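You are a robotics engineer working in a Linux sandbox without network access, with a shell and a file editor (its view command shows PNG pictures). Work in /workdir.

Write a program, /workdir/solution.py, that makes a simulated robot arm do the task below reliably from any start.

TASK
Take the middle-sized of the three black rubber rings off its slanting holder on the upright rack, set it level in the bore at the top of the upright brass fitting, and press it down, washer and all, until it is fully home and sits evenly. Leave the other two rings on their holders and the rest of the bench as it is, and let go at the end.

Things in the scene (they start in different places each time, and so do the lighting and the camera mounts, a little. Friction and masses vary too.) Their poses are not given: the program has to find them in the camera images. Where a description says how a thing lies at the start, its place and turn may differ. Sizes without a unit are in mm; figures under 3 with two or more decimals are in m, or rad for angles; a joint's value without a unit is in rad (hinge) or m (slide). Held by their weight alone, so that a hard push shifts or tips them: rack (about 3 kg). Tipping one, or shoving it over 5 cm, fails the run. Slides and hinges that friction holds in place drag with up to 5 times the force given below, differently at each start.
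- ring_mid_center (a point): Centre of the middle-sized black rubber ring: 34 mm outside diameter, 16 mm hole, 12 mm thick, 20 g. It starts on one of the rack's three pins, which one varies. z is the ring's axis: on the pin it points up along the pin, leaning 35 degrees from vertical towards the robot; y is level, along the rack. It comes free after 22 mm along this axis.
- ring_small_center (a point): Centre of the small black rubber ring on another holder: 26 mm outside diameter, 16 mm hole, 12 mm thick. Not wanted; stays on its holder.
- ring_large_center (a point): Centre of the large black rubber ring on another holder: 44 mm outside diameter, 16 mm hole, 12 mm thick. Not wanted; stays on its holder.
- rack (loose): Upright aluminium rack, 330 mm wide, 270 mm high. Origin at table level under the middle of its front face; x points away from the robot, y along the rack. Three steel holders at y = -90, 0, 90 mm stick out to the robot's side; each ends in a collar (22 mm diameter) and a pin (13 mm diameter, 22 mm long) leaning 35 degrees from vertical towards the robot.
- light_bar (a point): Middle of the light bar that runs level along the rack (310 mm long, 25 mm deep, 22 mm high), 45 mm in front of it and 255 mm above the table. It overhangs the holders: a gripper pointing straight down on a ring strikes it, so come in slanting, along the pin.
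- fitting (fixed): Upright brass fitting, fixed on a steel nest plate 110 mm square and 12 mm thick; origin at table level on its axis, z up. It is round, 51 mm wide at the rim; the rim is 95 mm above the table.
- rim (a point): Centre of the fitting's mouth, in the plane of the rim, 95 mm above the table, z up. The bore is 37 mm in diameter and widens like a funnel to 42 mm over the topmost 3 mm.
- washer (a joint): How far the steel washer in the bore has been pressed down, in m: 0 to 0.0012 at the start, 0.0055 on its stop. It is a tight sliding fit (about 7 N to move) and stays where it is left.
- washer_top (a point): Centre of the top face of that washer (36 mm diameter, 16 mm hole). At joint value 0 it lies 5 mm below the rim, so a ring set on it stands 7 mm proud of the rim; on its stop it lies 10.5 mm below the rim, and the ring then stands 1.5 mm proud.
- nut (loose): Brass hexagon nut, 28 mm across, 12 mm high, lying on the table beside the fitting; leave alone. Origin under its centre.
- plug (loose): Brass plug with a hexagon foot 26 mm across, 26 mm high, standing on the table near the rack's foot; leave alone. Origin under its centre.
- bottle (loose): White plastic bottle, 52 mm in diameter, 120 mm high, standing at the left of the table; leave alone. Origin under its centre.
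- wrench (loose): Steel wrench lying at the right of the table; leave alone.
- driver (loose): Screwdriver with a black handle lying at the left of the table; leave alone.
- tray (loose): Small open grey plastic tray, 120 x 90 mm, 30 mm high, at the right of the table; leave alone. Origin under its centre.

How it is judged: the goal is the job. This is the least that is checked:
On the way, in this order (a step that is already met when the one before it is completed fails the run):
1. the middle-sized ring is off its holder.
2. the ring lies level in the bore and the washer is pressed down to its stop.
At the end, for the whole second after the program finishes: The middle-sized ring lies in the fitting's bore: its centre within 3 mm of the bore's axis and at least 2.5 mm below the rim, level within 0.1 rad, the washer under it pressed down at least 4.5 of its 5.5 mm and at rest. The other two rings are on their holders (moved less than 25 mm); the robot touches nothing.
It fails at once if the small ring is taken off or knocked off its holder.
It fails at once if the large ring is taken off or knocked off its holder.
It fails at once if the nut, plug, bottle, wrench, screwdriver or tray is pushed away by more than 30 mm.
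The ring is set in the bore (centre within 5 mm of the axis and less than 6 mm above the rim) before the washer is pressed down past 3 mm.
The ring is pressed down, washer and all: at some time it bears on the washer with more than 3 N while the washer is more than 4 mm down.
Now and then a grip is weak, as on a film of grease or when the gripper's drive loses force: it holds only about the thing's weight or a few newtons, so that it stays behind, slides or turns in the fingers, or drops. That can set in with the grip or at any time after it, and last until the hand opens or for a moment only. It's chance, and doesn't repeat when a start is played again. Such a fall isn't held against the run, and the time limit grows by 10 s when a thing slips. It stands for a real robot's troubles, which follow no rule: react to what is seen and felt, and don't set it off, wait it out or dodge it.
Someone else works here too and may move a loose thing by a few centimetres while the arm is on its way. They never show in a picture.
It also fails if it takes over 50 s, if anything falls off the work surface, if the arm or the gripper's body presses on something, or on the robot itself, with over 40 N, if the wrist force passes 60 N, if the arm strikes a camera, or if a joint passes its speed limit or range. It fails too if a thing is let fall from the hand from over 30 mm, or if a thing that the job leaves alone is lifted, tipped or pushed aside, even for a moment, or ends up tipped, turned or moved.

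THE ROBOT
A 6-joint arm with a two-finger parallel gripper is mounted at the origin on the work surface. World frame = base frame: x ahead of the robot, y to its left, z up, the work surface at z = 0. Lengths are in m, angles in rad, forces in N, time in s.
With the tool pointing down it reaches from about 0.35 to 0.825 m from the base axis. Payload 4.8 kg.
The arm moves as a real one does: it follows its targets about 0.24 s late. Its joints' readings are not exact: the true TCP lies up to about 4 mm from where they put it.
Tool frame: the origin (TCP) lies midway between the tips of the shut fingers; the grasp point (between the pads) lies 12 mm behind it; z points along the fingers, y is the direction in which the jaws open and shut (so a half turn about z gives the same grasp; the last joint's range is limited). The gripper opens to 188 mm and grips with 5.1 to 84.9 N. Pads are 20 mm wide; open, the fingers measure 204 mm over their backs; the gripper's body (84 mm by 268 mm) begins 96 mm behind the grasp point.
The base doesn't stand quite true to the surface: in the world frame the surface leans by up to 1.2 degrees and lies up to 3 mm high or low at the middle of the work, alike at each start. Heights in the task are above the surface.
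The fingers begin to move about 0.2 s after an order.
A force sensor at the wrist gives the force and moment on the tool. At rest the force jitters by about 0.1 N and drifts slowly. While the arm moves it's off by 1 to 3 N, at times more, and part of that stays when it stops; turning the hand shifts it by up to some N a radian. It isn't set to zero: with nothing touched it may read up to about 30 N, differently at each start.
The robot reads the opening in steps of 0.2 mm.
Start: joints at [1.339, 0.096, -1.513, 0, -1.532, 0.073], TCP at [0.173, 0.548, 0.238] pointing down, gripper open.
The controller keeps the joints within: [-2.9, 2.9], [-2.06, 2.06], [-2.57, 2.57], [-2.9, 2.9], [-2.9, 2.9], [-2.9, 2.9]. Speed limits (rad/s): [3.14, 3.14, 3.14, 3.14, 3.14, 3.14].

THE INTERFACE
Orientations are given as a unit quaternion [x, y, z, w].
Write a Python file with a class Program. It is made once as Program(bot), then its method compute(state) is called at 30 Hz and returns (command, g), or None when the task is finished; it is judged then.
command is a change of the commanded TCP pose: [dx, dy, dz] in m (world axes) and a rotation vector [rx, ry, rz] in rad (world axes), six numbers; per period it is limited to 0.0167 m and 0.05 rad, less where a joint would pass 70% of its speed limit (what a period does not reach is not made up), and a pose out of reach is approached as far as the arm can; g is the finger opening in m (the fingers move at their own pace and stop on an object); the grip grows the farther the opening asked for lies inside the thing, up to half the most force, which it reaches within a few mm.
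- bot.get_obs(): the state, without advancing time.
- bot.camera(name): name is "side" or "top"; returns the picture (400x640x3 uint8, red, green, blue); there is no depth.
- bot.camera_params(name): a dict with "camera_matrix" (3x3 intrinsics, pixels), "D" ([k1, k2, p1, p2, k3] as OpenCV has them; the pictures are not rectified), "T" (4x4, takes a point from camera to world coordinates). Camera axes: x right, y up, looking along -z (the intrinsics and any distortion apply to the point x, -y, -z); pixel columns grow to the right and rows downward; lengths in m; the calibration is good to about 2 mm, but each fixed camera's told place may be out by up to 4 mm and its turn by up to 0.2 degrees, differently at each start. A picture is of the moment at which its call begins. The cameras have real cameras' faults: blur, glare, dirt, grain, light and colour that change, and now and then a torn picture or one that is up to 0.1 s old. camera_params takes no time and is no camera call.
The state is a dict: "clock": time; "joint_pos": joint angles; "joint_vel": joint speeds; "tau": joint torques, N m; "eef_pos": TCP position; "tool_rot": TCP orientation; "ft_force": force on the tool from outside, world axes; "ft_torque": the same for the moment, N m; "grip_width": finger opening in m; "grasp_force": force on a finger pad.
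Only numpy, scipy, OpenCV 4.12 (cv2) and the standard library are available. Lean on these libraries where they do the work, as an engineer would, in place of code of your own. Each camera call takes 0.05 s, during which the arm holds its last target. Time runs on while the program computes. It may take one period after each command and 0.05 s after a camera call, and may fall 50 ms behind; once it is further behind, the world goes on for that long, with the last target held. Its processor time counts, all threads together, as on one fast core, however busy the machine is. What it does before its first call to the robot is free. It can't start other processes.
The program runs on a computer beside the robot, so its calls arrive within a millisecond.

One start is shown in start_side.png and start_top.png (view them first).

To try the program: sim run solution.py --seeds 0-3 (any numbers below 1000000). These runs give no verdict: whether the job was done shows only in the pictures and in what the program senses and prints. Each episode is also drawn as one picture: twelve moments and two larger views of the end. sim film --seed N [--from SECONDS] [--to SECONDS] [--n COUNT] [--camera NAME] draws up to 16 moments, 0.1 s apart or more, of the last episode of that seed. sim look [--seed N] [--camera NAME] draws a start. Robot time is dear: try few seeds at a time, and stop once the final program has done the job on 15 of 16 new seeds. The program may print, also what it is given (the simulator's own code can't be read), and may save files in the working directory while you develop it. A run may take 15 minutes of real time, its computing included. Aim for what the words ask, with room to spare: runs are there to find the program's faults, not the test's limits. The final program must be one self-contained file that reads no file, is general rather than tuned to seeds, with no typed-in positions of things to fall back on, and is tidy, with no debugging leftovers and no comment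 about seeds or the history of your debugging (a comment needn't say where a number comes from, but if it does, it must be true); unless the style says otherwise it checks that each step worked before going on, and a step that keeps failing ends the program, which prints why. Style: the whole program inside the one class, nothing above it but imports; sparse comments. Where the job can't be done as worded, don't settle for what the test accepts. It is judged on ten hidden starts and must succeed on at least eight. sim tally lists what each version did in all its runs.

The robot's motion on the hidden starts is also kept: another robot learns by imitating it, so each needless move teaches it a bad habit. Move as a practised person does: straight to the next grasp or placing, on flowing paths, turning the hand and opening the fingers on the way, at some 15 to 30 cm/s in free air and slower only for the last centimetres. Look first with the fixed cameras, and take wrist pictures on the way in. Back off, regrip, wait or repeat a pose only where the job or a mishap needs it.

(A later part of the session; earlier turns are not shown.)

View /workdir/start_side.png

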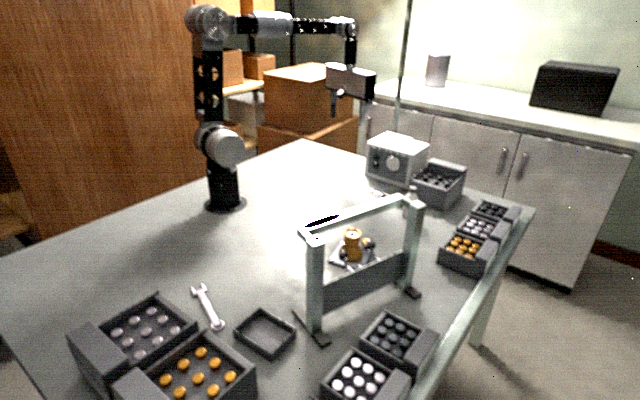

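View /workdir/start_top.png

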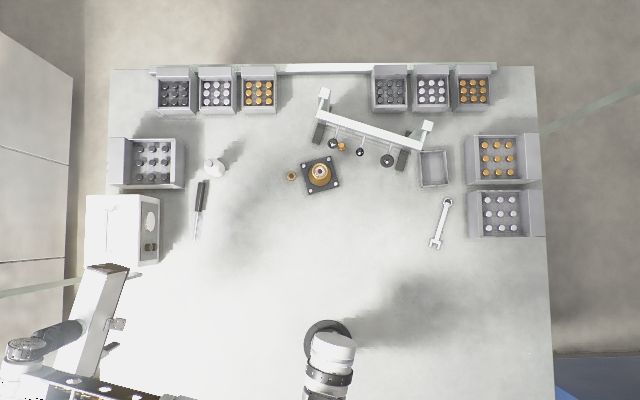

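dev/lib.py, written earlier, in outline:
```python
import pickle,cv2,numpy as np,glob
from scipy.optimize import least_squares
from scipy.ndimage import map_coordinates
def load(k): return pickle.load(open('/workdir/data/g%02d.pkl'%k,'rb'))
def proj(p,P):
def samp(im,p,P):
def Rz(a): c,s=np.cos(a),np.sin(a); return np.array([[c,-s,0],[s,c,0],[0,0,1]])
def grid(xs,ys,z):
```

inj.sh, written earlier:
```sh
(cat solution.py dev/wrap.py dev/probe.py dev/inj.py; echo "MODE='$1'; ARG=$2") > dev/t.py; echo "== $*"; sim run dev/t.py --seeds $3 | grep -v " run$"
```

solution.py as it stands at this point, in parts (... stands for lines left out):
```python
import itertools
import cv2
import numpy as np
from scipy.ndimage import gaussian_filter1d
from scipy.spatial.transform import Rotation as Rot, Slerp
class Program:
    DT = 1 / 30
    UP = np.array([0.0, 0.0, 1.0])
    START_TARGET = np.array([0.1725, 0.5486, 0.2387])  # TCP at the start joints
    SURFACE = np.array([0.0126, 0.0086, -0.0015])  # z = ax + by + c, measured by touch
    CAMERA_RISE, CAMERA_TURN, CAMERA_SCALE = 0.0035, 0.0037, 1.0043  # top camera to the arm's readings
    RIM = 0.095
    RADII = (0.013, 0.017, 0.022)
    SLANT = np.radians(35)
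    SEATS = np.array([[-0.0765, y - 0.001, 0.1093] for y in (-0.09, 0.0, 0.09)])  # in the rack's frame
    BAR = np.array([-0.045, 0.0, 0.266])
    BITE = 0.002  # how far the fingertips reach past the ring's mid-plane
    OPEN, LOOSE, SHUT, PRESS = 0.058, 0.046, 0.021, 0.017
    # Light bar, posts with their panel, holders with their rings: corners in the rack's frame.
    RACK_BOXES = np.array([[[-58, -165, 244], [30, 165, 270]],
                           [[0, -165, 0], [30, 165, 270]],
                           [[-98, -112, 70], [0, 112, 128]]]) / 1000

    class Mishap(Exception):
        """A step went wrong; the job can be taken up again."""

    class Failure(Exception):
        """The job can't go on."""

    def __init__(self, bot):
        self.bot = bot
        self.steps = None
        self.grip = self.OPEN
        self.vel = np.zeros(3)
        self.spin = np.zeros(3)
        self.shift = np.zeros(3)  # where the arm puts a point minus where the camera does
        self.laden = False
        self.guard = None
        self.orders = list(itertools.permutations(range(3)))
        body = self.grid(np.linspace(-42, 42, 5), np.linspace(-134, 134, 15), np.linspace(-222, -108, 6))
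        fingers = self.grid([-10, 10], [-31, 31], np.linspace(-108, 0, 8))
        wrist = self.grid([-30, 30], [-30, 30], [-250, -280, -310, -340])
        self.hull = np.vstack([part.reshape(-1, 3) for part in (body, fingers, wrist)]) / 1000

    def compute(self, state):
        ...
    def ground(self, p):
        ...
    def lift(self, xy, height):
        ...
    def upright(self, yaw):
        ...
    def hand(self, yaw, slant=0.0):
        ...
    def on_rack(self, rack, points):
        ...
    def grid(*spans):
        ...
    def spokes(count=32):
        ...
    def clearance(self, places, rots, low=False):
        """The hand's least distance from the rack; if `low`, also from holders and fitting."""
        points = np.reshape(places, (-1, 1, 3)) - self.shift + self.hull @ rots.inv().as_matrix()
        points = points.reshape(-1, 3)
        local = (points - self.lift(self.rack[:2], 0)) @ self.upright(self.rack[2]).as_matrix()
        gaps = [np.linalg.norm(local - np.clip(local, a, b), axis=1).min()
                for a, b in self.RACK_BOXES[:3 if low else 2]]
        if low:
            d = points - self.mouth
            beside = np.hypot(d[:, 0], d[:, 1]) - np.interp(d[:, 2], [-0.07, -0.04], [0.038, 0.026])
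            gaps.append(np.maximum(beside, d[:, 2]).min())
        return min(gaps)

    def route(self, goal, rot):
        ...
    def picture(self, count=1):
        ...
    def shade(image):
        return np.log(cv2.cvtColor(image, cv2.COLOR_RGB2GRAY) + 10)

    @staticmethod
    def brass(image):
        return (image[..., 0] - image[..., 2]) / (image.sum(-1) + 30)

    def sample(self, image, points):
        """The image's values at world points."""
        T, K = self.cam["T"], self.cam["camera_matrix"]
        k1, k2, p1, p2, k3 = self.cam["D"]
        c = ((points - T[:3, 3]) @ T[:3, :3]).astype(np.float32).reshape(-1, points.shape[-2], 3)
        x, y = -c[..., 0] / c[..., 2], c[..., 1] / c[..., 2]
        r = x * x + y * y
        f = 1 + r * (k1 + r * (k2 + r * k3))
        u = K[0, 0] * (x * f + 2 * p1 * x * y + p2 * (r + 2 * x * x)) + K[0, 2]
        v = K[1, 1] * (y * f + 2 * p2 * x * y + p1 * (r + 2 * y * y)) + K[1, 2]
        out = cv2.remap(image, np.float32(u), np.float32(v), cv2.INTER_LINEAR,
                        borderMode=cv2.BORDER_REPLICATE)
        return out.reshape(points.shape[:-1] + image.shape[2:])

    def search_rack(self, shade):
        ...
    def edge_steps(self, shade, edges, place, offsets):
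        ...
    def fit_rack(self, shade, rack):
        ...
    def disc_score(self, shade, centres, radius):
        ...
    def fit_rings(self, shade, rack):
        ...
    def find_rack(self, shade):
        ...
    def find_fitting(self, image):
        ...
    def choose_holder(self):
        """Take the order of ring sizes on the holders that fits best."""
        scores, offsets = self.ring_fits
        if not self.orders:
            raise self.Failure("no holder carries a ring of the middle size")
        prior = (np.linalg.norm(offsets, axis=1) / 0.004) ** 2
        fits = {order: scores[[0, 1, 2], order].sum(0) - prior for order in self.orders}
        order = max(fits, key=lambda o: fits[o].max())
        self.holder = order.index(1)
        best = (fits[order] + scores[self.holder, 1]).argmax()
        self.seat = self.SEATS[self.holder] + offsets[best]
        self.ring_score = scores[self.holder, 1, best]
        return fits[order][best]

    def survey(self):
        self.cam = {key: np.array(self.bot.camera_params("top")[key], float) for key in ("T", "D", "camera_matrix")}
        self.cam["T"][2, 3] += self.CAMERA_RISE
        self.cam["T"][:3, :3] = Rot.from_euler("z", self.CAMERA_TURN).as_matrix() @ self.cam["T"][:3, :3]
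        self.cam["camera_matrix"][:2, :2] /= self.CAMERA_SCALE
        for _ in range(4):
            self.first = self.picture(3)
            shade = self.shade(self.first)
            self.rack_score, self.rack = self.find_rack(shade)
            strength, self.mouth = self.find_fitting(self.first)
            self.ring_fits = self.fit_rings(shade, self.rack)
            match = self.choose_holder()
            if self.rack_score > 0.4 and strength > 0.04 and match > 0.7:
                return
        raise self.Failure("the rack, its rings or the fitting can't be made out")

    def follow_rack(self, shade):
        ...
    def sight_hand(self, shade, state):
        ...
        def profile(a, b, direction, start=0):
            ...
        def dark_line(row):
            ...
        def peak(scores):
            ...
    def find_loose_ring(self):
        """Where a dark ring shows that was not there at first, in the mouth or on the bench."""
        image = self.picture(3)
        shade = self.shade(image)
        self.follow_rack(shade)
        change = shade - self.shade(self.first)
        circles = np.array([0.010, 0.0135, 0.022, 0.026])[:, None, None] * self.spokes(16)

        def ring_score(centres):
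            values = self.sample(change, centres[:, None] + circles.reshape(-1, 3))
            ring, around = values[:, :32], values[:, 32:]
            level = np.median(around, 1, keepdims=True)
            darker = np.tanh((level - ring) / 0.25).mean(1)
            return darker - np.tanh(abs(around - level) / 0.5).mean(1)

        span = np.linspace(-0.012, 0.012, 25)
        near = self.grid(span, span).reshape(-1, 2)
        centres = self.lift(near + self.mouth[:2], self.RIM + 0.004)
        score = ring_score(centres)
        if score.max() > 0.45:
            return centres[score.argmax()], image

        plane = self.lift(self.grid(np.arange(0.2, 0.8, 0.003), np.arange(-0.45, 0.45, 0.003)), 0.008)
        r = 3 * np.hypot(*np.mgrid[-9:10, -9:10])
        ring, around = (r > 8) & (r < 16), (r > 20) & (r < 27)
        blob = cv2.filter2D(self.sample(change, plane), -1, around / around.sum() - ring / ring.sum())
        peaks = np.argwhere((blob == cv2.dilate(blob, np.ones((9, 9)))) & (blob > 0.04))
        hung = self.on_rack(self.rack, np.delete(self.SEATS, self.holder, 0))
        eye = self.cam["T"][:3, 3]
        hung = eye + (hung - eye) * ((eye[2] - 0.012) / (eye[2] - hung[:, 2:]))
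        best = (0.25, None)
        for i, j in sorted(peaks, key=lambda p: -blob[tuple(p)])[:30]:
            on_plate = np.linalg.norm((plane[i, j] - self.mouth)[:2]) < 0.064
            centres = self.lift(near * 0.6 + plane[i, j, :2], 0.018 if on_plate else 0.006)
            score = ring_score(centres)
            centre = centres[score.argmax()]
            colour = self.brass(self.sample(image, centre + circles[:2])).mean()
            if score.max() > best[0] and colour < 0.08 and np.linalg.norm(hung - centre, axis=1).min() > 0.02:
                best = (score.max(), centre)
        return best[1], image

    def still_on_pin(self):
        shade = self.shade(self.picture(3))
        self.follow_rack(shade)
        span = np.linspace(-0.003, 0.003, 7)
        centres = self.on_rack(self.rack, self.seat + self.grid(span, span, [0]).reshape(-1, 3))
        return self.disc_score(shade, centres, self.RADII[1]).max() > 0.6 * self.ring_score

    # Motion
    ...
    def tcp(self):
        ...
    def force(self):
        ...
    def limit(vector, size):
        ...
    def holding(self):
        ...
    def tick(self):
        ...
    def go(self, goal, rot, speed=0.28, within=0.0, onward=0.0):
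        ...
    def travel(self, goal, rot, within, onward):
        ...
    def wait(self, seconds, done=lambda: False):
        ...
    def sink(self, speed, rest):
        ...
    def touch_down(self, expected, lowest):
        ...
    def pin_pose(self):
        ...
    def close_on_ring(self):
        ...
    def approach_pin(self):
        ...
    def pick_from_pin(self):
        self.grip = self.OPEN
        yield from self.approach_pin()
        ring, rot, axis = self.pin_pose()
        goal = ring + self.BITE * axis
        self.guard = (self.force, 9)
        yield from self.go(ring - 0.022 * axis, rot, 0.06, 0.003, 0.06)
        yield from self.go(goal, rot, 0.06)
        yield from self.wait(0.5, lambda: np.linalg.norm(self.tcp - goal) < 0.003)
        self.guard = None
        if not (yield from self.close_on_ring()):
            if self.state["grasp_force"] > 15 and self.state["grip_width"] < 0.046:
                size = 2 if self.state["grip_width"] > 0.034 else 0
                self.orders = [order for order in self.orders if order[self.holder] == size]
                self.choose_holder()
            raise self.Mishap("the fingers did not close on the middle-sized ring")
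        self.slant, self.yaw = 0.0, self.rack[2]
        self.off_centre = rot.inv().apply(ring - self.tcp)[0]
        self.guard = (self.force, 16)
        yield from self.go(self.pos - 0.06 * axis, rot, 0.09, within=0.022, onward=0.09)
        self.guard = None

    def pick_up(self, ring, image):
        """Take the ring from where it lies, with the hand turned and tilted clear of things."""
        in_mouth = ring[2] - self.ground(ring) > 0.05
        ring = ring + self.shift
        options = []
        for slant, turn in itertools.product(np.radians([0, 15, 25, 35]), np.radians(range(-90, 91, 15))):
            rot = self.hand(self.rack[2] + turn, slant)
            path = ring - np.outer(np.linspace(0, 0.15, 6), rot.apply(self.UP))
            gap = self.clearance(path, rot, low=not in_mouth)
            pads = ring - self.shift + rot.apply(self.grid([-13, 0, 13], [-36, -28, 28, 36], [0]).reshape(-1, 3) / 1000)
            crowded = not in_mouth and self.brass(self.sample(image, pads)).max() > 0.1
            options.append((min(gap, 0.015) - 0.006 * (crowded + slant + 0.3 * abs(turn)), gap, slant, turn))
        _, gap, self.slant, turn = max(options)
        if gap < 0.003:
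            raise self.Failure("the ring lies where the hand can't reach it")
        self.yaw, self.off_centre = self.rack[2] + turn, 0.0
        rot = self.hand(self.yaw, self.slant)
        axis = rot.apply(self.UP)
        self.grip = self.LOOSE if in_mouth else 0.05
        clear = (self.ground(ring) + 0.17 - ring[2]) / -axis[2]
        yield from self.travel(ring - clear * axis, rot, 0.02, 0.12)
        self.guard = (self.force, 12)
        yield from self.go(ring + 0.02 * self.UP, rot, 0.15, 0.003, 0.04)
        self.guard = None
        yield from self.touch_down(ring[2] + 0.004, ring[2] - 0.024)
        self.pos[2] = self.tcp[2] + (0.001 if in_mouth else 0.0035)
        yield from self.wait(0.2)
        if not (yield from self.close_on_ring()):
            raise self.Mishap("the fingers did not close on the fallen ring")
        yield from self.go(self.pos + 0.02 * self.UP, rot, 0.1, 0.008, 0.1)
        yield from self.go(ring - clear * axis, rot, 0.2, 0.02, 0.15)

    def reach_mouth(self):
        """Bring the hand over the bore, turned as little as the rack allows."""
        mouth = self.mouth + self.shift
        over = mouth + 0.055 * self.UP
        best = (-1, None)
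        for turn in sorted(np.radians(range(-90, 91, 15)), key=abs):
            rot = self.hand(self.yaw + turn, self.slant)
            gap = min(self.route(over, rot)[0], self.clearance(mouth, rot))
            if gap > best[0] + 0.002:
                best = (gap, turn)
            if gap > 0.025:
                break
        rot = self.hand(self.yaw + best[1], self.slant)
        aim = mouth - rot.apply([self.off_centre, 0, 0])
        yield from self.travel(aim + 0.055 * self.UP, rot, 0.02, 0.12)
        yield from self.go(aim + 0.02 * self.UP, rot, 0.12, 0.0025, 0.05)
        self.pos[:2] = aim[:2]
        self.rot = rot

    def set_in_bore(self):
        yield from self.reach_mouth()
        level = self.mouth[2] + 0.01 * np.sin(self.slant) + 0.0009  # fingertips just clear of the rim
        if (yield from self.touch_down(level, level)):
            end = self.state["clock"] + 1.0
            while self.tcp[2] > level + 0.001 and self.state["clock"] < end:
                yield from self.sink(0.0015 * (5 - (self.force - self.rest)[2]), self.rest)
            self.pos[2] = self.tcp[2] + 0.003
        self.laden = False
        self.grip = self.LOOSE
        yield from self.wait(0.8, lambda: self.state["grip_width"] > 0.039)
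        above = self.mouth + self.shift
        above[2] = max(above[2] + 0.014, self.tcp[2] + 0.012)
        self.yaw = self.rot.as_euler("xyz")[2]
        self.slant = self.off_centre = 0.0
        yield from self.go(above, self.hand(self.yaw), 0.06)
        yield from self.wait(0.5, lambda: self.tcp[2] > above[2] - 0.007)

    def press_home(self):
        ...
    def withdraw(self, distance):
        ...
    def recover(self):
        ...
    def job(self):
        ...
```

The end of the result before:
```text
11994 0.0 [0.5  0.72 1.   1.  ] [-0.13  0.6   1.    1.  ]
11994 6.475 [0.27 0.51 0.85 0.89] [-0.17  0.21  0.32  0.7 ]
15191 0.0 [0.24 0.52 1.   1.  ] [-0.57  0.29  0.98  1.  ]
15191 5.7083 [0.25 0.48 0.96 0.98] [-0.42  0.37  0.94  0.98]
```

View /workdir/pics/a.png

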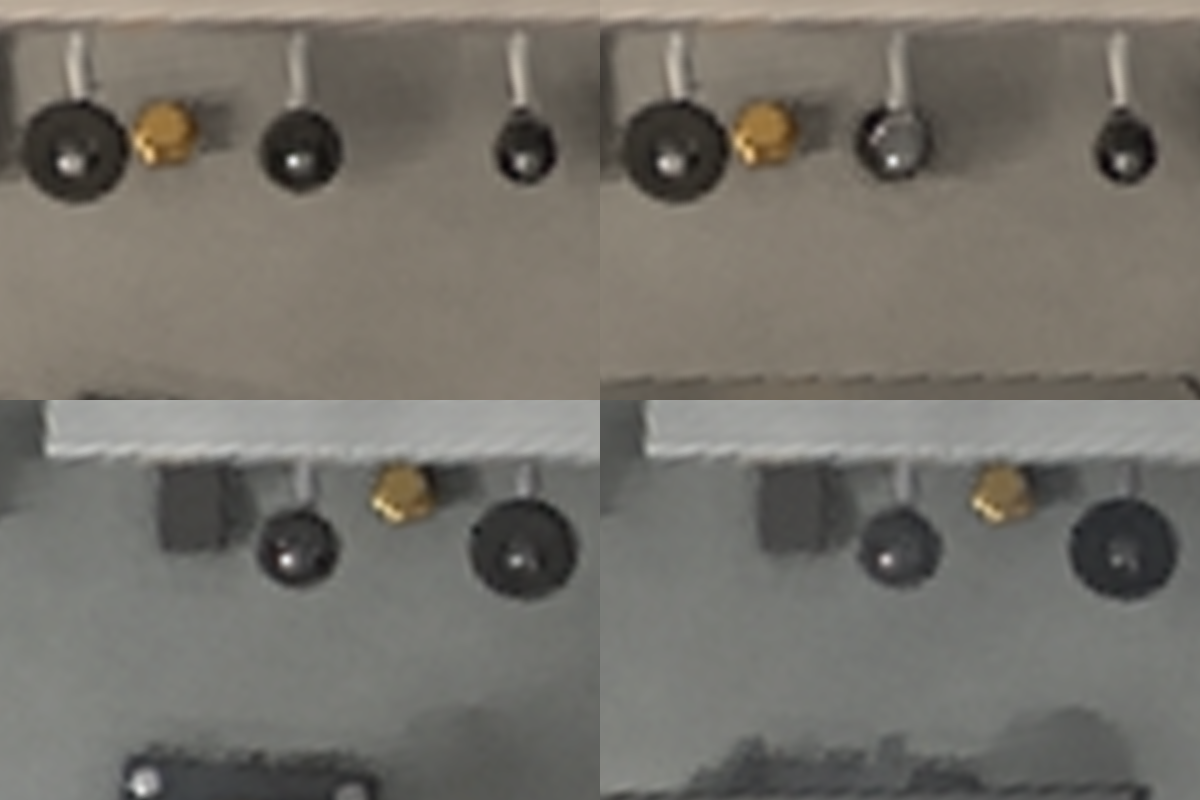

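```bash
cd /workdir; python3 - <<'E'
s=open('solution.py').read()
def rep(a,b):
    global s
    assert s.count(a)==1,a
    s=s.replace(a,b)
rep('''    # Light bar, posts with their panel, holders with their rings: corners in the rack's frame.
    RACK_BOXES = np.array([[[-58, -165, 244], [30, 165, 270]],
                           [[0, -165, 0], [30, 165, 270]],
                           [[-98, -112, 70], [0, 112, 128]]]) / 1000
''','''    # The light bar, and the posts with their panel: corners in the rack's frame.
    RACK_BOXES = np.array([[[-58, -165, 244], [30, 165, 270]], [[0, -165, 0], [30, 165, 270]]]) / 1000
''')
rep('''        gaps = [np.linalg.norm(local - np.clip(local, a, b), axis=1).min()
                for a, b in self.RACK_BOXES[:3 if low else 2]]
''','''        boxes = list(self.RACK_BOXES)
        if low:
            for (x, y, z), r in zip(self.SEATS, np.take(self.RADII, self.order)):
                boxes.append(([x - r, y - r, z - 0.03], [0, y + r, z + 0.018]))
        gaps = [np.linalg.norm(local - np.clip(local, a, b), axis=1).min() for a, b in boxes]
''')
rep('''        order = max(fits, key=lambda o: fits[o].max())
        self.holder''','''        self.order = order = max(fits, key=lambda o: fits[o].max())
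        self.holder''')
rep('''    def sample(self, image, points):
        """The image's values at world points."""
        T, K''','''    def pixels(self, points):
        T, K''')
rep('''        out = cv2.remap(image, np.float32(u), np.float32(v), cv2.INTER_LINEAR,
                        borderMode=cv2.BORDER_REPLICATE)
''','''        return np.dstack([u, v]).astype(np.float32)

    def sample(self, image, points):
        """The image's values at world points."""
        out = cv2.remap(image, self.pixels(points), None, cv2.INTER_LINEAR, borderMode=cv2.BORDER_REPLICATE)
''')
rep('''            self.first = self.picture(3)
            shade = self.shade(self.first)
''','''            self.first = self.picture(3)
            shade = self.shade(self.first)
''')
rep('''            self.ring_fits = self.fit_rings(shade, self.rack)
''','''            self.first_rack = self.rack
            self.ring_fits = self.fit_rings(shade, self.rack)
''')
rep('''        change = shade - self.shade(self.first)
''','''        hole = np.zeros(shade.shape, np.uint8)
        outline = self.pixels(self.on_rack(self.first_rack, self.seat + 0.023 * self.spokes()))
        cv2.fillConvexPoly(hole, np.int32(outline[0].round()), 1)
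        change = shade - self.shade(np.float32(cv2.inpaint(np.uint8(self.first), hole, 4, cv2.INPAINT_TELEA)))
''')
rep('''        shade = self.shade(self.picture(3))
        self.follow_rack(shade)
        span = np.linspace(-0.003, 0.003, 7)
        centres = self.on_rack(self.rack, self.seat + self.grid(span, span, [0]).reshape(-1, 3))
        return self.disc_score(shade, centres, self.RADII[1]).max() > 0.6 * self.ring_score
''','''        shade = self.shade(self.picture(3))
        if self.follow_rack(shade) > 0.004:
            self.felt_bare = False
        span = np.linspace(-0.001, 0.001, 3)
        centres = self.on_rack(self.rack, self.seat + self.grid(span, span, [0]).reshape(-1, 3))
        return not self.felt_bare and self.disc_score(shade, centres, self.RADII[1]).max() > 0.7 * self.ring_score
''')
rep('''        self.laden = False
        self.guard = None
        self.orders''','''        self.laden = False
        self.felt_bare = False
        self.guard = None
        self.orders''')
rep('''                self.choose_holder()
            raise''','''                self.choose_holder()
            else:
                self.felt_bare = True
            raise''')
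rep('''        self.slant, self.yaw = 0.0, self.rack[2]
''','''        self.slant, self.yaw = 0.0, self.rack[2]
''')
rep("np.radians([0, 15, 25, 35])","np.radians([0, 15, 25, 35, 42, 49])")
rep('''            rot = self.hand(self.rack[2] + turn, slant)
            path = ring - np.outer(np.linspace(0, 0.15, 6), rot.apply(self.UP))
''','''            rot = self.hand(self.rack[2] + turn, slant)
            tip = ring + self.upright(self.rack[2] + turn).apply([0.009 * np.sin(slant), 0, 0.008 * np.sin(slant) - 0.002])
            path = tip - np.outer(np.linspace(0, 0.15, 6), rot.apply(self.UP))
''')
rep('''            pads = ring - self.shift + rot.apply(self.grid([-13, 0, 13], [-36, -28, 28, 36], [0]).reshape(-1, 3) / 1000)
            crowded = not in_mouth and self.brass(self.sample(image, pads)).max() > 0.1
            options.append((min(gap, 0.015) - 0.006 * (crowded + slant + 0.3 * abs(turn)), gap, slant, turn))
        _, gap, self.slant, turn = max(options)
''','''            crowded = not in_mouth and self.brass(self.sample(image, tip - self.shift + rot.apply(pads))).max() > 0.1
            merit = min(gap, 0.012) - 0.006 * (2 * crowded + slant + 0.3 * abs(turn))
            options.append((merit, gap, slant, turn, tip))
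        _, gap, self.slant, turn, tip = max(options, key=lambda option: option[0])
''')
rep('''        options = []
''','''        pads = self.grid([-13, 0, 13], [-36, -28, 28, 36], [0]).reshape(-1, 3) / 1000
        options = []
''')
rep("self.yaw, self.off_centre = self.rack[2] + turn, 0.0","self.yaw, self.off_centre = self.rack[2] + turn, -0.009 * np.sin(self.slant)")
rep('''        clear = (self.ground(ring) + 0.17 - ring[2]) / -axis[2]
        yield from self.travel(ring - clear * axis, rot, 0.02, 0.12)
        self.guard = (self.force, 12)
        yield from self.go(ring + 0.02 * self.UP, rot, 0.15, 0.003, 0.04)
        self.guard = None
        yield from self.touch_down(ring[2] + 0.004, ring[2] - 0.024)
''','''        clear = tip - axis * (self.ground(tip) + 0.17 - tip[2]) / -axis[2]
        yield from self.travel(clear, rot, 0.02, 0.12)
        self.guard = (self.force, 12)
        yield from self.go(tip + 0.008 * self.UP - 0.025 * axis, rot, 0.18, 0.005, 0.06)
        yield from self.go(tip + 0.008 * self.UP, rot, 0.06)
        self.guard = None
        yield from self.touch_down(tip[2] + 0.002, tip[2] - 0.02)
''')
rep("(0.001 if in_mouth else 0.0035)","(0.0015 if in_mouth else 0.0035 - 0.001 * self.slant)")
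rep('''        yield from self.go(self.pos + 0.02 * self.UP, rot, 0.1, 0.008, 0.1)
        yield from self.go(ring - clear * axis, rot, 0.2, 0.02, 0.15)
''','''        yield from self.go(self.pos + 0.016 * self.UP, rot, 0.1, 0.008, 0.1)
        yield from self.go(clear, rot, 0.2, 0.02, 0.15)
''')
rep("aim = mouth - rot.apply([self.off_centre, 0, 0])","aim = mouth - self.upright(self.yaw + best[1]).apply([self.off_centre, 0, 0])")
open('solution.py','w').write(s)
E
sh dev/inj.sh pin 0.02 29; sh dev/inj.sh pin 0.07 33;  sh dev/inj.sh near 0.09 34; sh dev/inj.sh near 0.03 35
```

```text
== pin 0.02 29
seed 29: ran (14.62 s, 0.12 s of it while the program computed)
  peaks (forces smoothed over 0.04 s; joint_speed as a share of its limit): {'wrist_N': 2.68, 'joint_speed': 0.37}
  printed:
    5.2 shift [ 1.5 -0.2  0. ] tcp-ring [0.  0.1 2. ] [-0.4 -0.1 -1.5] 0.032283 seat [0. 0. 0.]
    inject 5.7417
    Mishap: the ring slipped from the fingers
    9.7 shift [ 1.7 -0.2  0. ] tcp-ring [-0.1  0.1  2.2] [-0.  -0.  -0.4] 0.0211 seat [0. 0. 0.]
    Mishap: the fingers did not close on the middle-sized ring
    13.0 loose [ 0.5846     -0.033       0.01158216] [0.4235    0.045     0.0992231]
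    Stopped: the ring lies where the hand can't reach it
    log 11994
seed 29 drawn, picture: /workdir/pics/film_55_29.png
== pin 0.07 33
seed 33: ran (22.29 s, 0.23 s of it while the program computed)
  peaks (forces smoothed over 0.04 s; joint_speed as a share of its limit): {'wrist_N': 27.34, 'joint_speed': 0.35}
  printed:
    5.1 shift [ 1.5 -0.9 -0. ] tcp-ring [-0.6 -1.   2. ] [-1.2  0.3 -0.3] 0.032283 seat [0. 0. 0.]
    inject 6.175
    Mishap: the ring slipped from the fingers
    9.5 loose [0.4874     0.2274     0.01259688] [0.4745   0.0855   0.100214]
    13.5 touch True [ 13.1 141.8 -93.2]
    14.1 shift [ 1.5 -0.9 -0. ] tcp-ring [-139.4 -169.9  109. ] [-0.2 -1.4 -0.7] 0.032705 seat [0. 0. 0.]
    17.2 touch False [ 0.  -0.   1.5]
    19.2 touch True [0.5 0.1 6.8]
    20.0 home [0.6 0.1 1.3] [-2.3  0.3 23.3]
    log 00986
seed 33 drawn, picture: /workdir/pics/film_56_33.png
== near 0.09 34
seed 34: ran (21.15 s, 0.1 s of it while the program computed)
  peaks (forces smoothed over 0.04 s; joint_speed as a share of its limit): {'wrist_N': 28.66, 'joint_speed': 0.26}
  printed:
    5.0 shift [2.8 2.7 0. ] tcp-ring [-1.4  0.3  2.7] [-0.3 -0.1 -2.1] 0.032494 seat [0. 0. 0.]
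    inject 6.55
    Mishap: the ring slipped from the fingers
    9.4 loose [0.4775     0.26925    0.10583205] [0.4725     0.26925    0.10176905]
    13.4 touch True [ 5.1 -0.2 -2.3]
    13.9 shift [2.8 2.7 0. ] tcp-ring [ -50.1 -259.3   14.6] [ -0.4  -0.1 -15.6] 0.033549 seat [0. 0. 0.]
    16.1 touch False [-0.   0.   1.4]
    18.1 touch True [0.3 0.2 6.2]
    18.9 home [0.4 0.3 1.5] [-3.7 -1.3 25.1]
    log 24703
seed 34 drawn, picture: /workdir/pics/film_57_34.png
== near 0.03 35
seed 35: ran (18.37 s, 0.22 s of it while the program computed)
  peaks (forces smoothed over 0.04 s; joint_speed as a share of its limit): {'wrist_N': 28.98, 'joint_speed': 0.35}
  printed:
    5.4 shift [ 1.2  0.1 -0. ] tcp-ring [-0.4  0.5  2.2] [ 0.1 -0.2 -1.5] 0.032494 seat [-0.5 -0.5  0. ]
    inject 7.3667
    Mishap: the ring slipped from the fingers
    11.2 loose [ 0.35725    -0.2495      0.09985565] [ 0.35625    -0.2485      0.09585165]
    15.3 touch True [ 0.1 -0.1  6.9]
    16.1 home [ 0.2 -0.1  1.5] [-2.8  2.1 24.5]
    log 09651
seed 35 drawn, picture: /workdir/pics/film_58_35.png
```

```bash
cd /workdir; cat > dev/cl.py <<'E'
from lib import *
import sys; sys.path.insert(0,'/workdir')
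from solution import Program
np.set_printoptions(precision=1,suppress=True,linewidth=170)
d=pickle.load(open('data/r11994.pkl','rb'));p=Program(None);p.__dict__.update({k:d[k] for k in('cam','rack','mouth','shift')});p.order=(0,1,2)
ring=np.array([.5846,-.033,.0116]);print(p.upright(p.rack[2]).inv().apply(np.array([ring,p.mouth])-p.lift(p.rack[:2],0))*1e3,p.rack);ring+=p.shift
for sl in(25,30,35,39,42,45,49,55):
    r=[];slant=np.radians(sl)
    for turn in np.radians(range(-60,61,15)):
        rot=p.hand(p.rack[2]+turn,slant);tip=ring+p.upright(p.rack[2]+turn).apply([.009*np.sin(slant),0,.008*np.sin(slant)-.002])
        r.append(p.clearance(tip-np.outer(np.linspace(0,.15,6),rot.apply(p.UP)),rot,True)*1e3)
    print(sl,np.array(r))
E
python3 dev/cl.py; cat > dev/v4.py <<'E'
from lib import *
log,pics=pickle.load(open('data/ex1.pkl','rb'))
rows=[]
for P in [pics[i] for i in (4,5,6,8)]:
    n='side';u,v=proj(P[n+'_p'],P['st']['eef_pos'])
    rows.append(cv2.warpAffine(P[n][:,:,::-1],np.array([[6,0,-6*(u-60)],[0,6,-6*(v-90)]]),(720,600),flags=cv2.INTER_CUBIC))
cv2.imwrite('pics/a.png',np.vstack([np.hstack(rows[:2]),np.hstack(rows[2:])]))
E
python3 dev/v4.py
```

View /workdir/pics/a.png

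```text
[[ -59.     1.5    6. ]
 [-229.9   52.5   95. ]] [ 0.6 -0.  -0.2]
25 [ 0.   0.   0.   0.   0.   0.   0.  -2.6  0. ]
30 [ 0.   0.   0.   0.   0.   0.   0.  -3.1  0. ]
35 [ 0.   0.   0.   0.   0.   0.  -3.  -2.3  0. ]
39 [ -5.4   0.    0.    0.    0.    0.  -10.5  -2.2   0. ]
42 [-11.1   0.    0.    0.    0.    0.  -15.   -2.9   0. ]
45 [-14.3  -1.5   0.    0.    0.8  -5.9 -17.7  -3.1   0. ]
49 [-16.8  -9.   -0.8  -0.8  -1.7 -11.  -21.1  -2.9   0. ]
55 [-17.8 -17.1 -13.4 -13.5 -14.1 -22.5 -22.9  -2.8   0. ]
```

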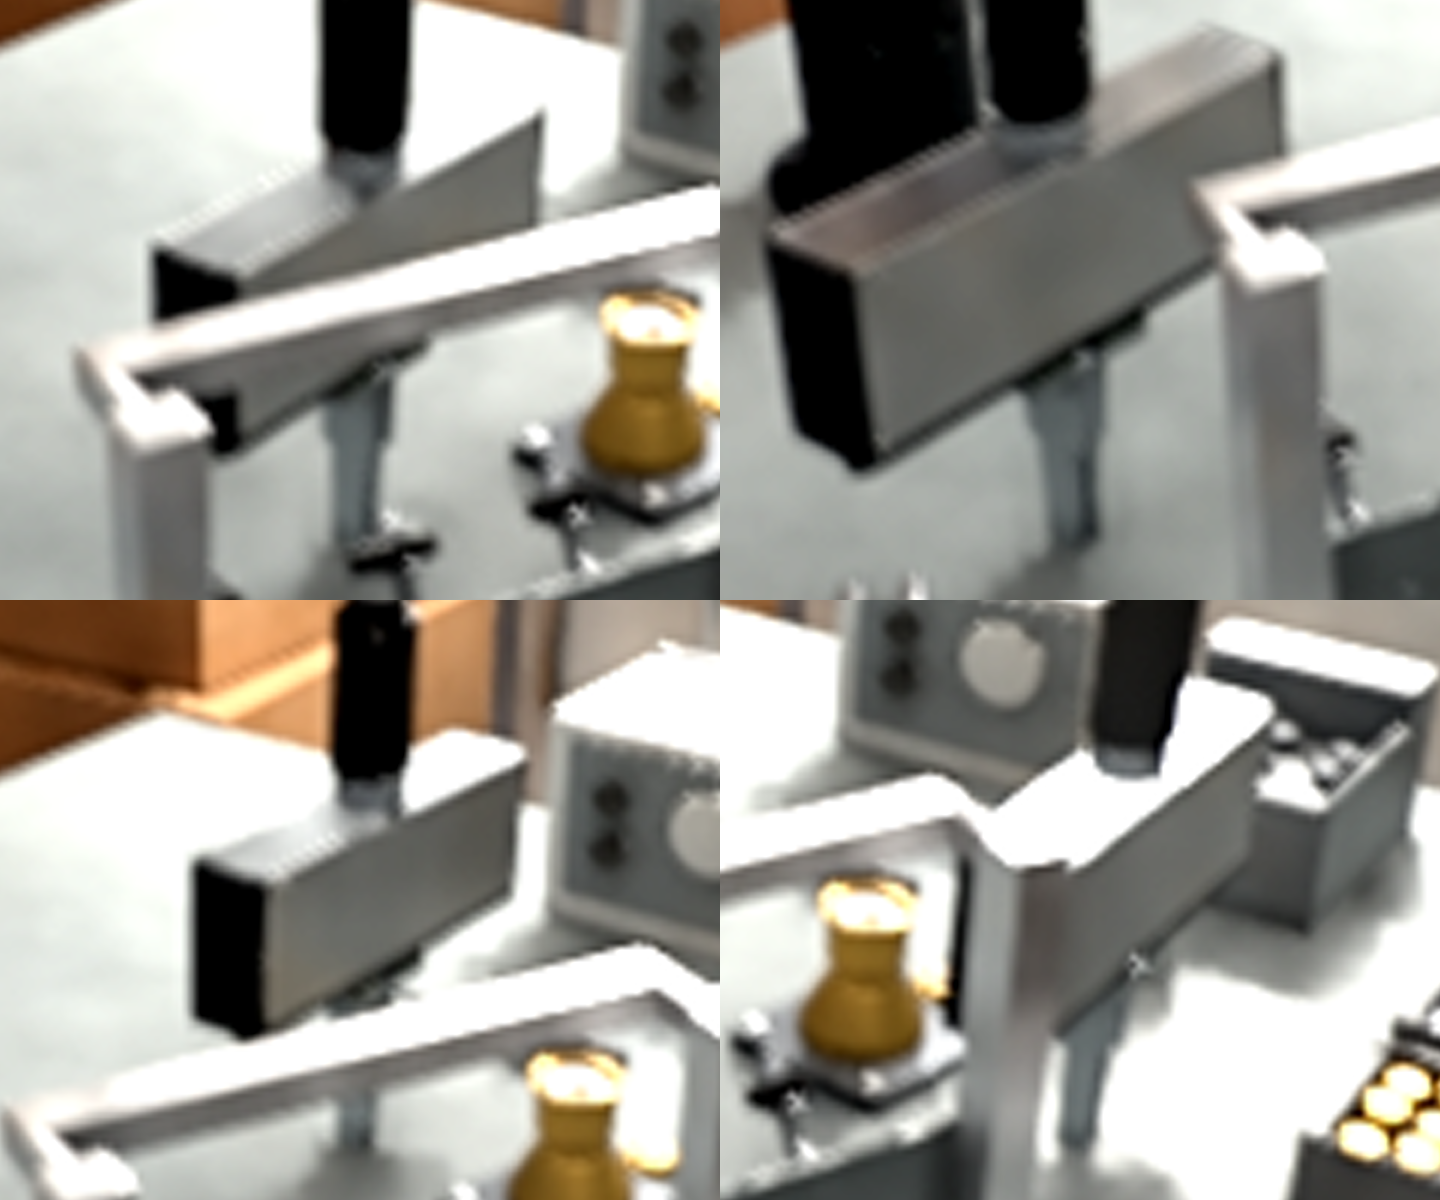

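```bash
cd /workdir; python3 - <<'E'
s=open('solution.py').read()
def rep(a,b):
    global s
    assert s.count(a)==1,a
    s=s.replace(a,b)
rep('''np.linspace(-42, 42, 5), np.linspace(-134, 134, 15), np.linspace(-222, -108, 6))
''','''np.linspace(-30, 30, 4), np.linspace(-134, 134, 15), np.linspace(-222, -122, 6))
        slides = self.grid([-42, -20, 0, 27], np.linspace(-70, 70, 9), [-108])
''')
rep("(body, fingers, wrist)","(body, slides, fingers, wrist)")
open('solution.py','w').write(s)
E
python3 dev/cl.py; sh dev/inj.sh pin 0.02 29; sh dev/inj.sh tilt 0.6 36;  sh dev/inj.sh off 0.0065 37; sh dev/inj.sh near 0.11 38
```

```text
[[ -59.     1.5    6. ]
 [-229.9   52.5   95. ]] [ 0.6 -0.  -0.2]
25 [0. 0. 0. 0. 0. 0. 0. 0. 0.]
30 [0. 0. 0. 0. 0. 0. 0. 0. 0.]
35 [ 0.   0.   0.   0.   0.   0.   0.  -2.7  0. ]
39 [ 0.   0.   0.   0.   1.8  0.   0.  -1.2  0. ]
42 [-0.4  0.   0.   0.   6.7  0.  -0.8 -1.6  0. ]
45 [-6.3  0.   0.   0.   4.1  0.5 -6.1 -3.   0. ]
49 [-13.7  -6.2   0.    0.   -2.6  -2.2 -14.4  -2.1   0. ]
55 [-17.3 -10.7  -5.7  -5.3  -9.1 -15.9 -20.4  -3.    0. ]
== pin 0.02 29
seed 29: stopped at 50.00 s: out of time (50.0 s, 0.12 s of it while the program computed)
  peaks (forces smoothed over 0.04 s; joint_speed as a share of its limit): {'wrist_N': 17.13, 'joint_speed': 0.37}
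  printed:
    5.2 shift [ 1.5 -0.2  0. ] tcp-ring [0.  0.1 2. ] [-0.5  0.4 -2.1] 0.032283 seat [0. 0. 0.]
    inject 5.7333
    Mishap: the ring slipped from the fingers
    9.7 shift [ 1.7 -0.2  0. ] tcp-ring [-0.1  0.1  2.2] [-0.  -0.1  0.1] 0.0211 seat [0. 0. 0.]
    Mishap: the fingers did not close on the middle-sized ring
    13.0 loose [ 0.5852     -0.033       0.01158972] [0.4235    0.045     0.0992231]
    19.0 touch True [179.7 -77.7 -87.2]
    19.6 shift [ 1.7 -0.2  0. ] tcp-ring [-43.7  -8.3  98.9] [-1.9 -2.  13. ] 0.031861 seat [0. 0. 0.]
    log 11994
    log 11994
    log 11994
seed 29 drawn, picture: /workdir/pics/film_59_29.png
== tilt 0.6 36
seed 36: stopped at 50.00 s: out of time (50.0 s, 0.15 s of it while the program computed)
  peaks (forces smoothed over 0.04 s; joint_speed as a share of its limit): {'wrist_N': 16.78, 'joint_speed': 0.37}
  printed:
    5.3 shift [2.2 2.3 0. ] tcp-ring [-1.4  0.5  2.6] [ 0.1  0.3 -2.7] 0.032494 seat [0. 0. 0.]
    34.8 touch False [30.8 -0.6  7.1]
    log 13524
    log 13524
    log 13524
seed 36 drawn, picture: /workdir/pics/film_60_36.png
== off 0.0065 37
seed 37: ran (33.02 s, 0.12 s of it while the program computed)
  peaks (forces smoothed over 0.04 s; joint_speed as a share of its limit): {'wrist_N': 47.67, 'joint_speed': 0.35}
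  printed:
    5.7 shift [-1.4  2.4 -0. ] tcp-ring [0.1 0.2 2. ] [ 0.  -0.4 -1.4] 0.032494 seat [0. 0. 0.]
    8.3 touch True [-6.2 -0.9  2.5]
    10.9 touch True [ 1.4 -1.   9.5]
    Mishap: the ring won't go home
    20.8 loose [ 0.41025    -0.214       0.10082875] [ 0.41025    -0.215       0.09682015]
    25.5 touch True [ 0.2  0.6 -2.3]
    26.0 shift [-1.4  2.4 -0. ] tcp-ring [-157.2   24.4   14.5] [  0.7   0.7 -11.1] 0.032283 seat [0. 0. 0.]
    28.2 touch False [ 0.1 -0.1  1.4]
    30.6 touch True [-0.  -0.3  1.6]
    30.8 home [ 0.  -0.3  1.5] [-1.   2.  14.1]
    log 10356
seed 37 drawn, picture: /workdir/pics/film_61_37.png
== near 0.11 38
seed 38: ran (38.02 s, 0.3 s of it while the program computed)
  peaks (forces smoothed over 0.04 s; joint_speed as a share of its limit): {'wrist_N': 30.46, 'joint_speed': 0.56}
  printed:
    5.6 shift [-0.6 -0.9 -0. ] tcp-ring [0.  0.1 2. ] [-0.6 -0.3 -2.7] 0.032283 seat [ 0.  -0.5  0. ]
    inject 6.2583
    Mishap: the ring slipped from the fingers
    9.3 loose [ 0.5768    -0.1278     0.0106686] [ 0.472      -0.04175     0.09908815]
    15.2 touch True [109.1 -80.8 -87.5]
    15.8 shift [-0.6 -0.9 -0. ] tcp-ring [-55.3  20.8  92.6] [-0.8  1.5  1.8] 0.032283 seat [ 0.  -0.5  0. ]
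    19.6 touch False [5.5 4.1 8.8]
    22.7 touch True [ 0.  -0.1 11. ]
    Mishap: the ring lies askew in the mouth
    23.9 rack moved 0.016297393616076974
    26.2 loose [ 0.465      -0.04475     0.10297415] [ 0.472      -0.04175     0.09908815]
    30.3 touch True [-6.9 -3.1 -1.6]
    30.8 shift [-0.6 -0.9 -0. ] tcp-ring [-103.1  -90.2   14.8] [-0.3 -6.  -6.9] 0.032705 seat [ 0.  -0.5  0. ]
    33.0 touch False [ 0.1 -0.2  1.4]
    35.0 touch True [ 0.5 -0.2  6.4]
    35.8 home [ 0.6 -0.2  1.2] [-5.1  1.3 25. ]
    log 19972
seed 38 drawn, picture: /workdir/pics/film_62_38.png
```

```bash
cd /workdir; cat > dev/tr2.py <<'E'
from lib import *
import sys
d=pickle.load(open('data/r%s.pkl'%sys.argv[1],'rb'));log=d['log']
t=np.array([l['clock'] for l in log]);m=(t>=float(sys.argv[2]))&(t<=float(sys.argv[3]))
A=lambda k:np.array([l[k] for l in log])[m];t=t[m]
plot(sys.argv[4],t,[('tcp-mouth',(A('eef_pos')-d['mouth']-d['shift'])*1e3,(-100,100)),('err',(A('eef_pos')-A('cmd'))*1e3,(-40,40)),('q2345',A('joint_pos')[:,1:5]),('f',A('ft_force')-log[0]['ft_force']),('g',np.c_[A('grip_width'),A('g'),A('grasp_force')/1e3],(0,.06))],H=200)
E
python3 dev/tr2.py 11994 13 32 pics/p1.png; python3 dev/tr2.py 13524 5 20 pics/p2.png; python3 dev/tr2.py 19972 9 27 pics/p3.png; sim film --seed 38 --from 11 --to 24 --n 12
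```

View /workdir/pics/p1.png

View /workdir/pics/p2.png

View /workdir/pics/p3.png

```text
picture: /workdir/pics/part_1_38.png
```

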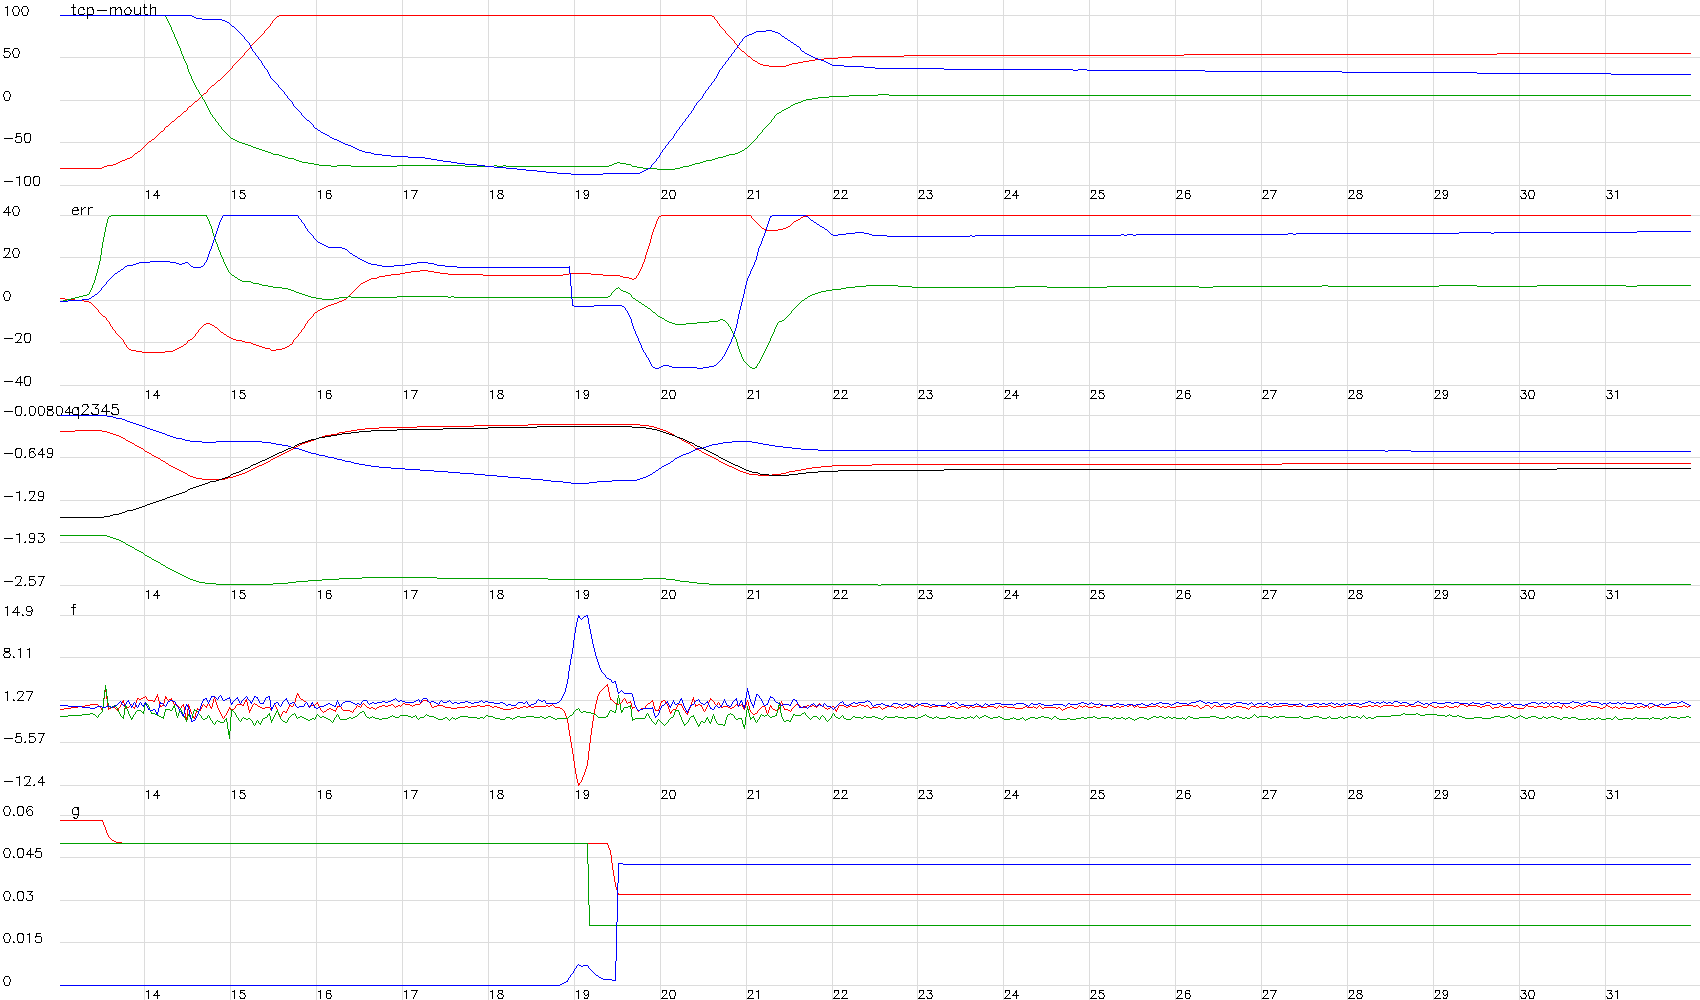

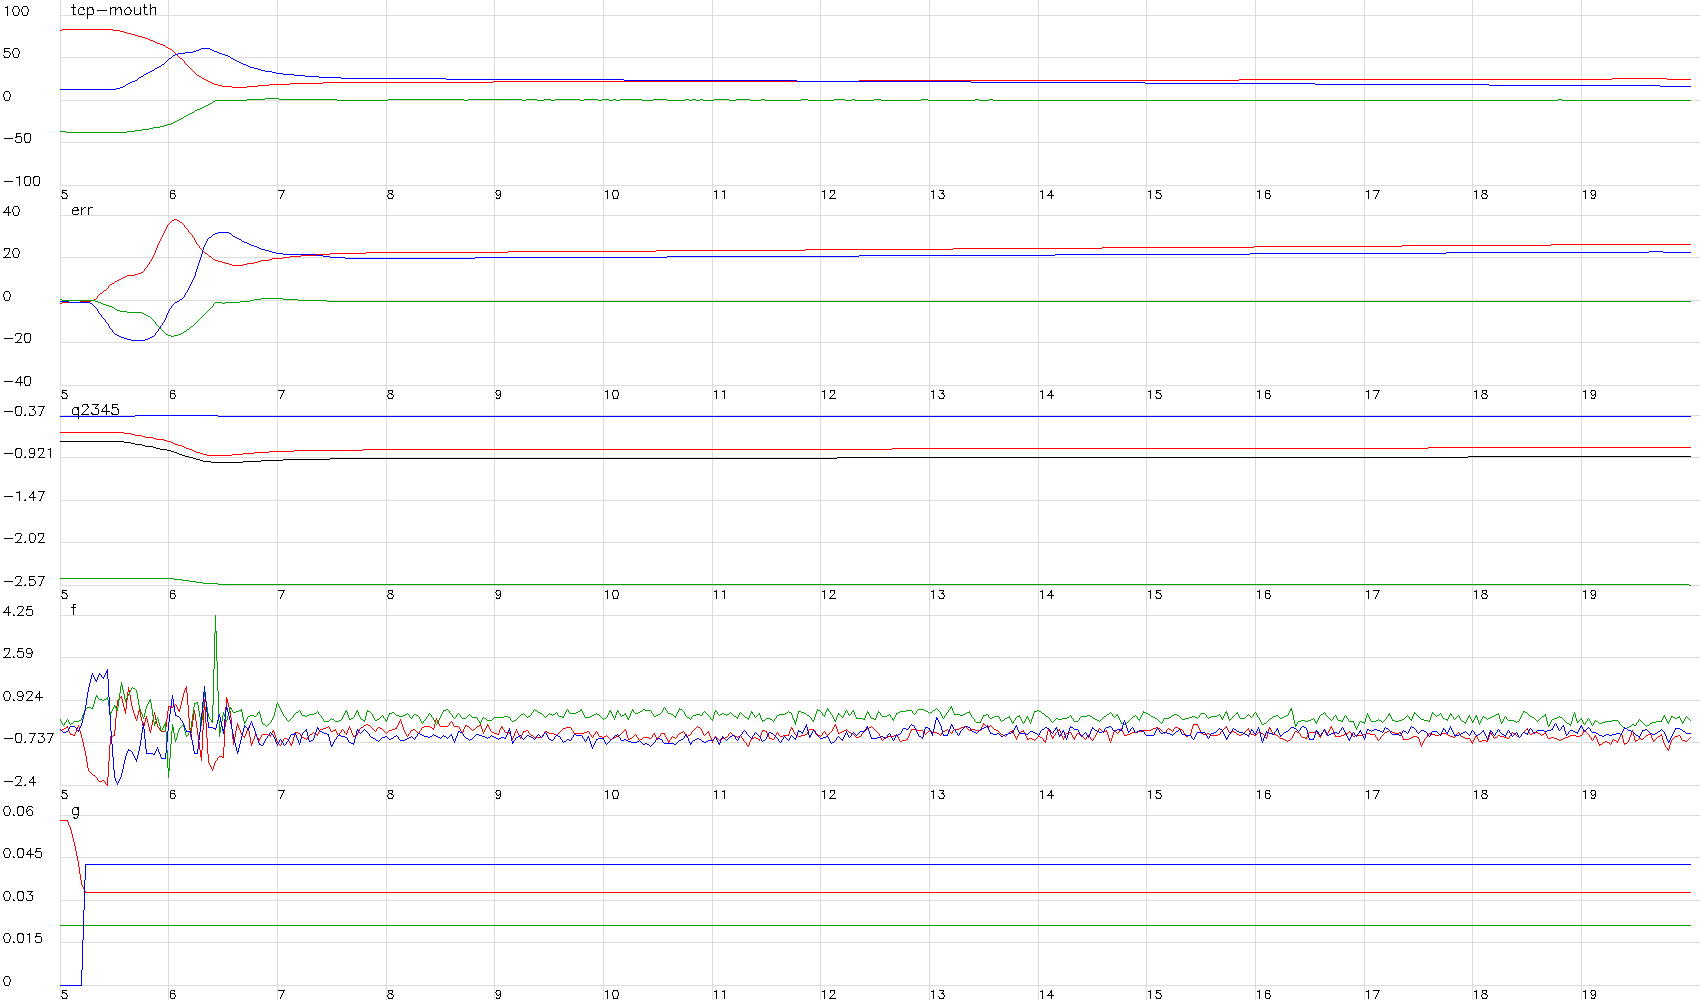

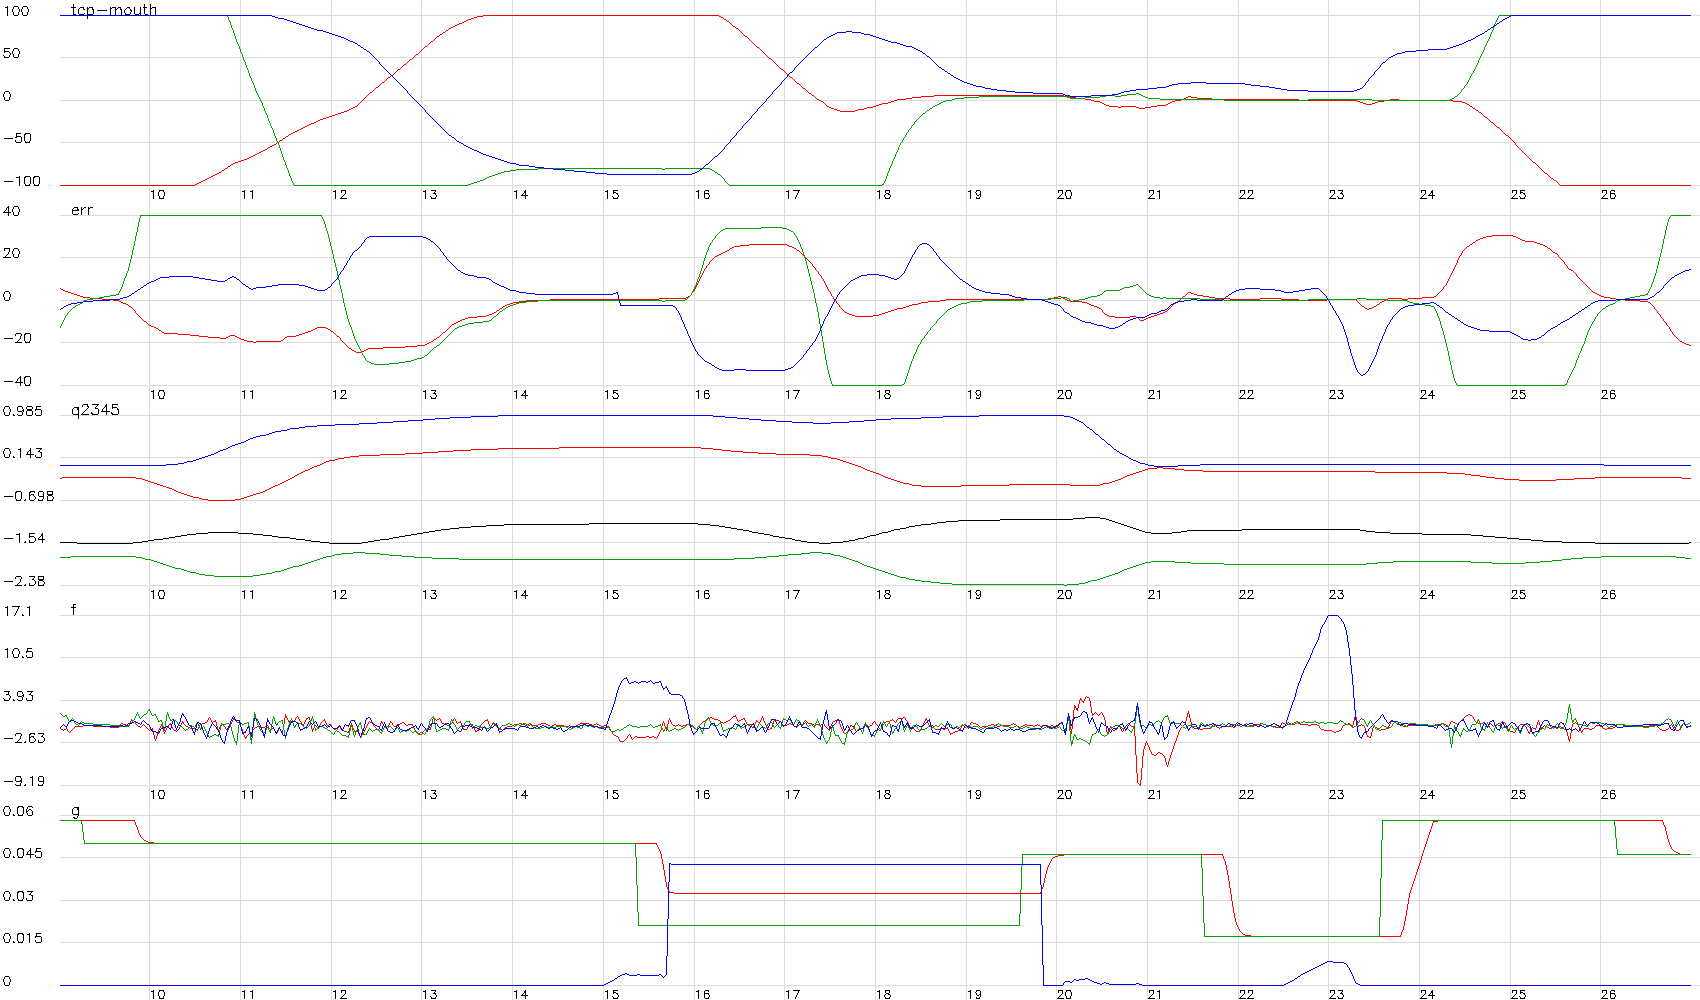

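```bash
cd /workdir; cat >> dev/fk.py <<'E'
for q3 in(-2.57,-2.55,-2.5):
  for q2 in (-.8,0):
    p,R=fk(np.array([.3,q2,q3,.3,-.8,0]));print(q3,np.linalg.norm(p-R.apply([0,0,.3692])-[0,0,.2439]))
E
python3 dev/fk.py | tail -6
```

```text
-2.57 0.28954563619424184
-2.57 0.28955327512841755
-2.55 0.29697058305264307
-2.55 0.29697819420189525
-2.5 0.3157351934912017
-2.5 0.3157427169136985
```

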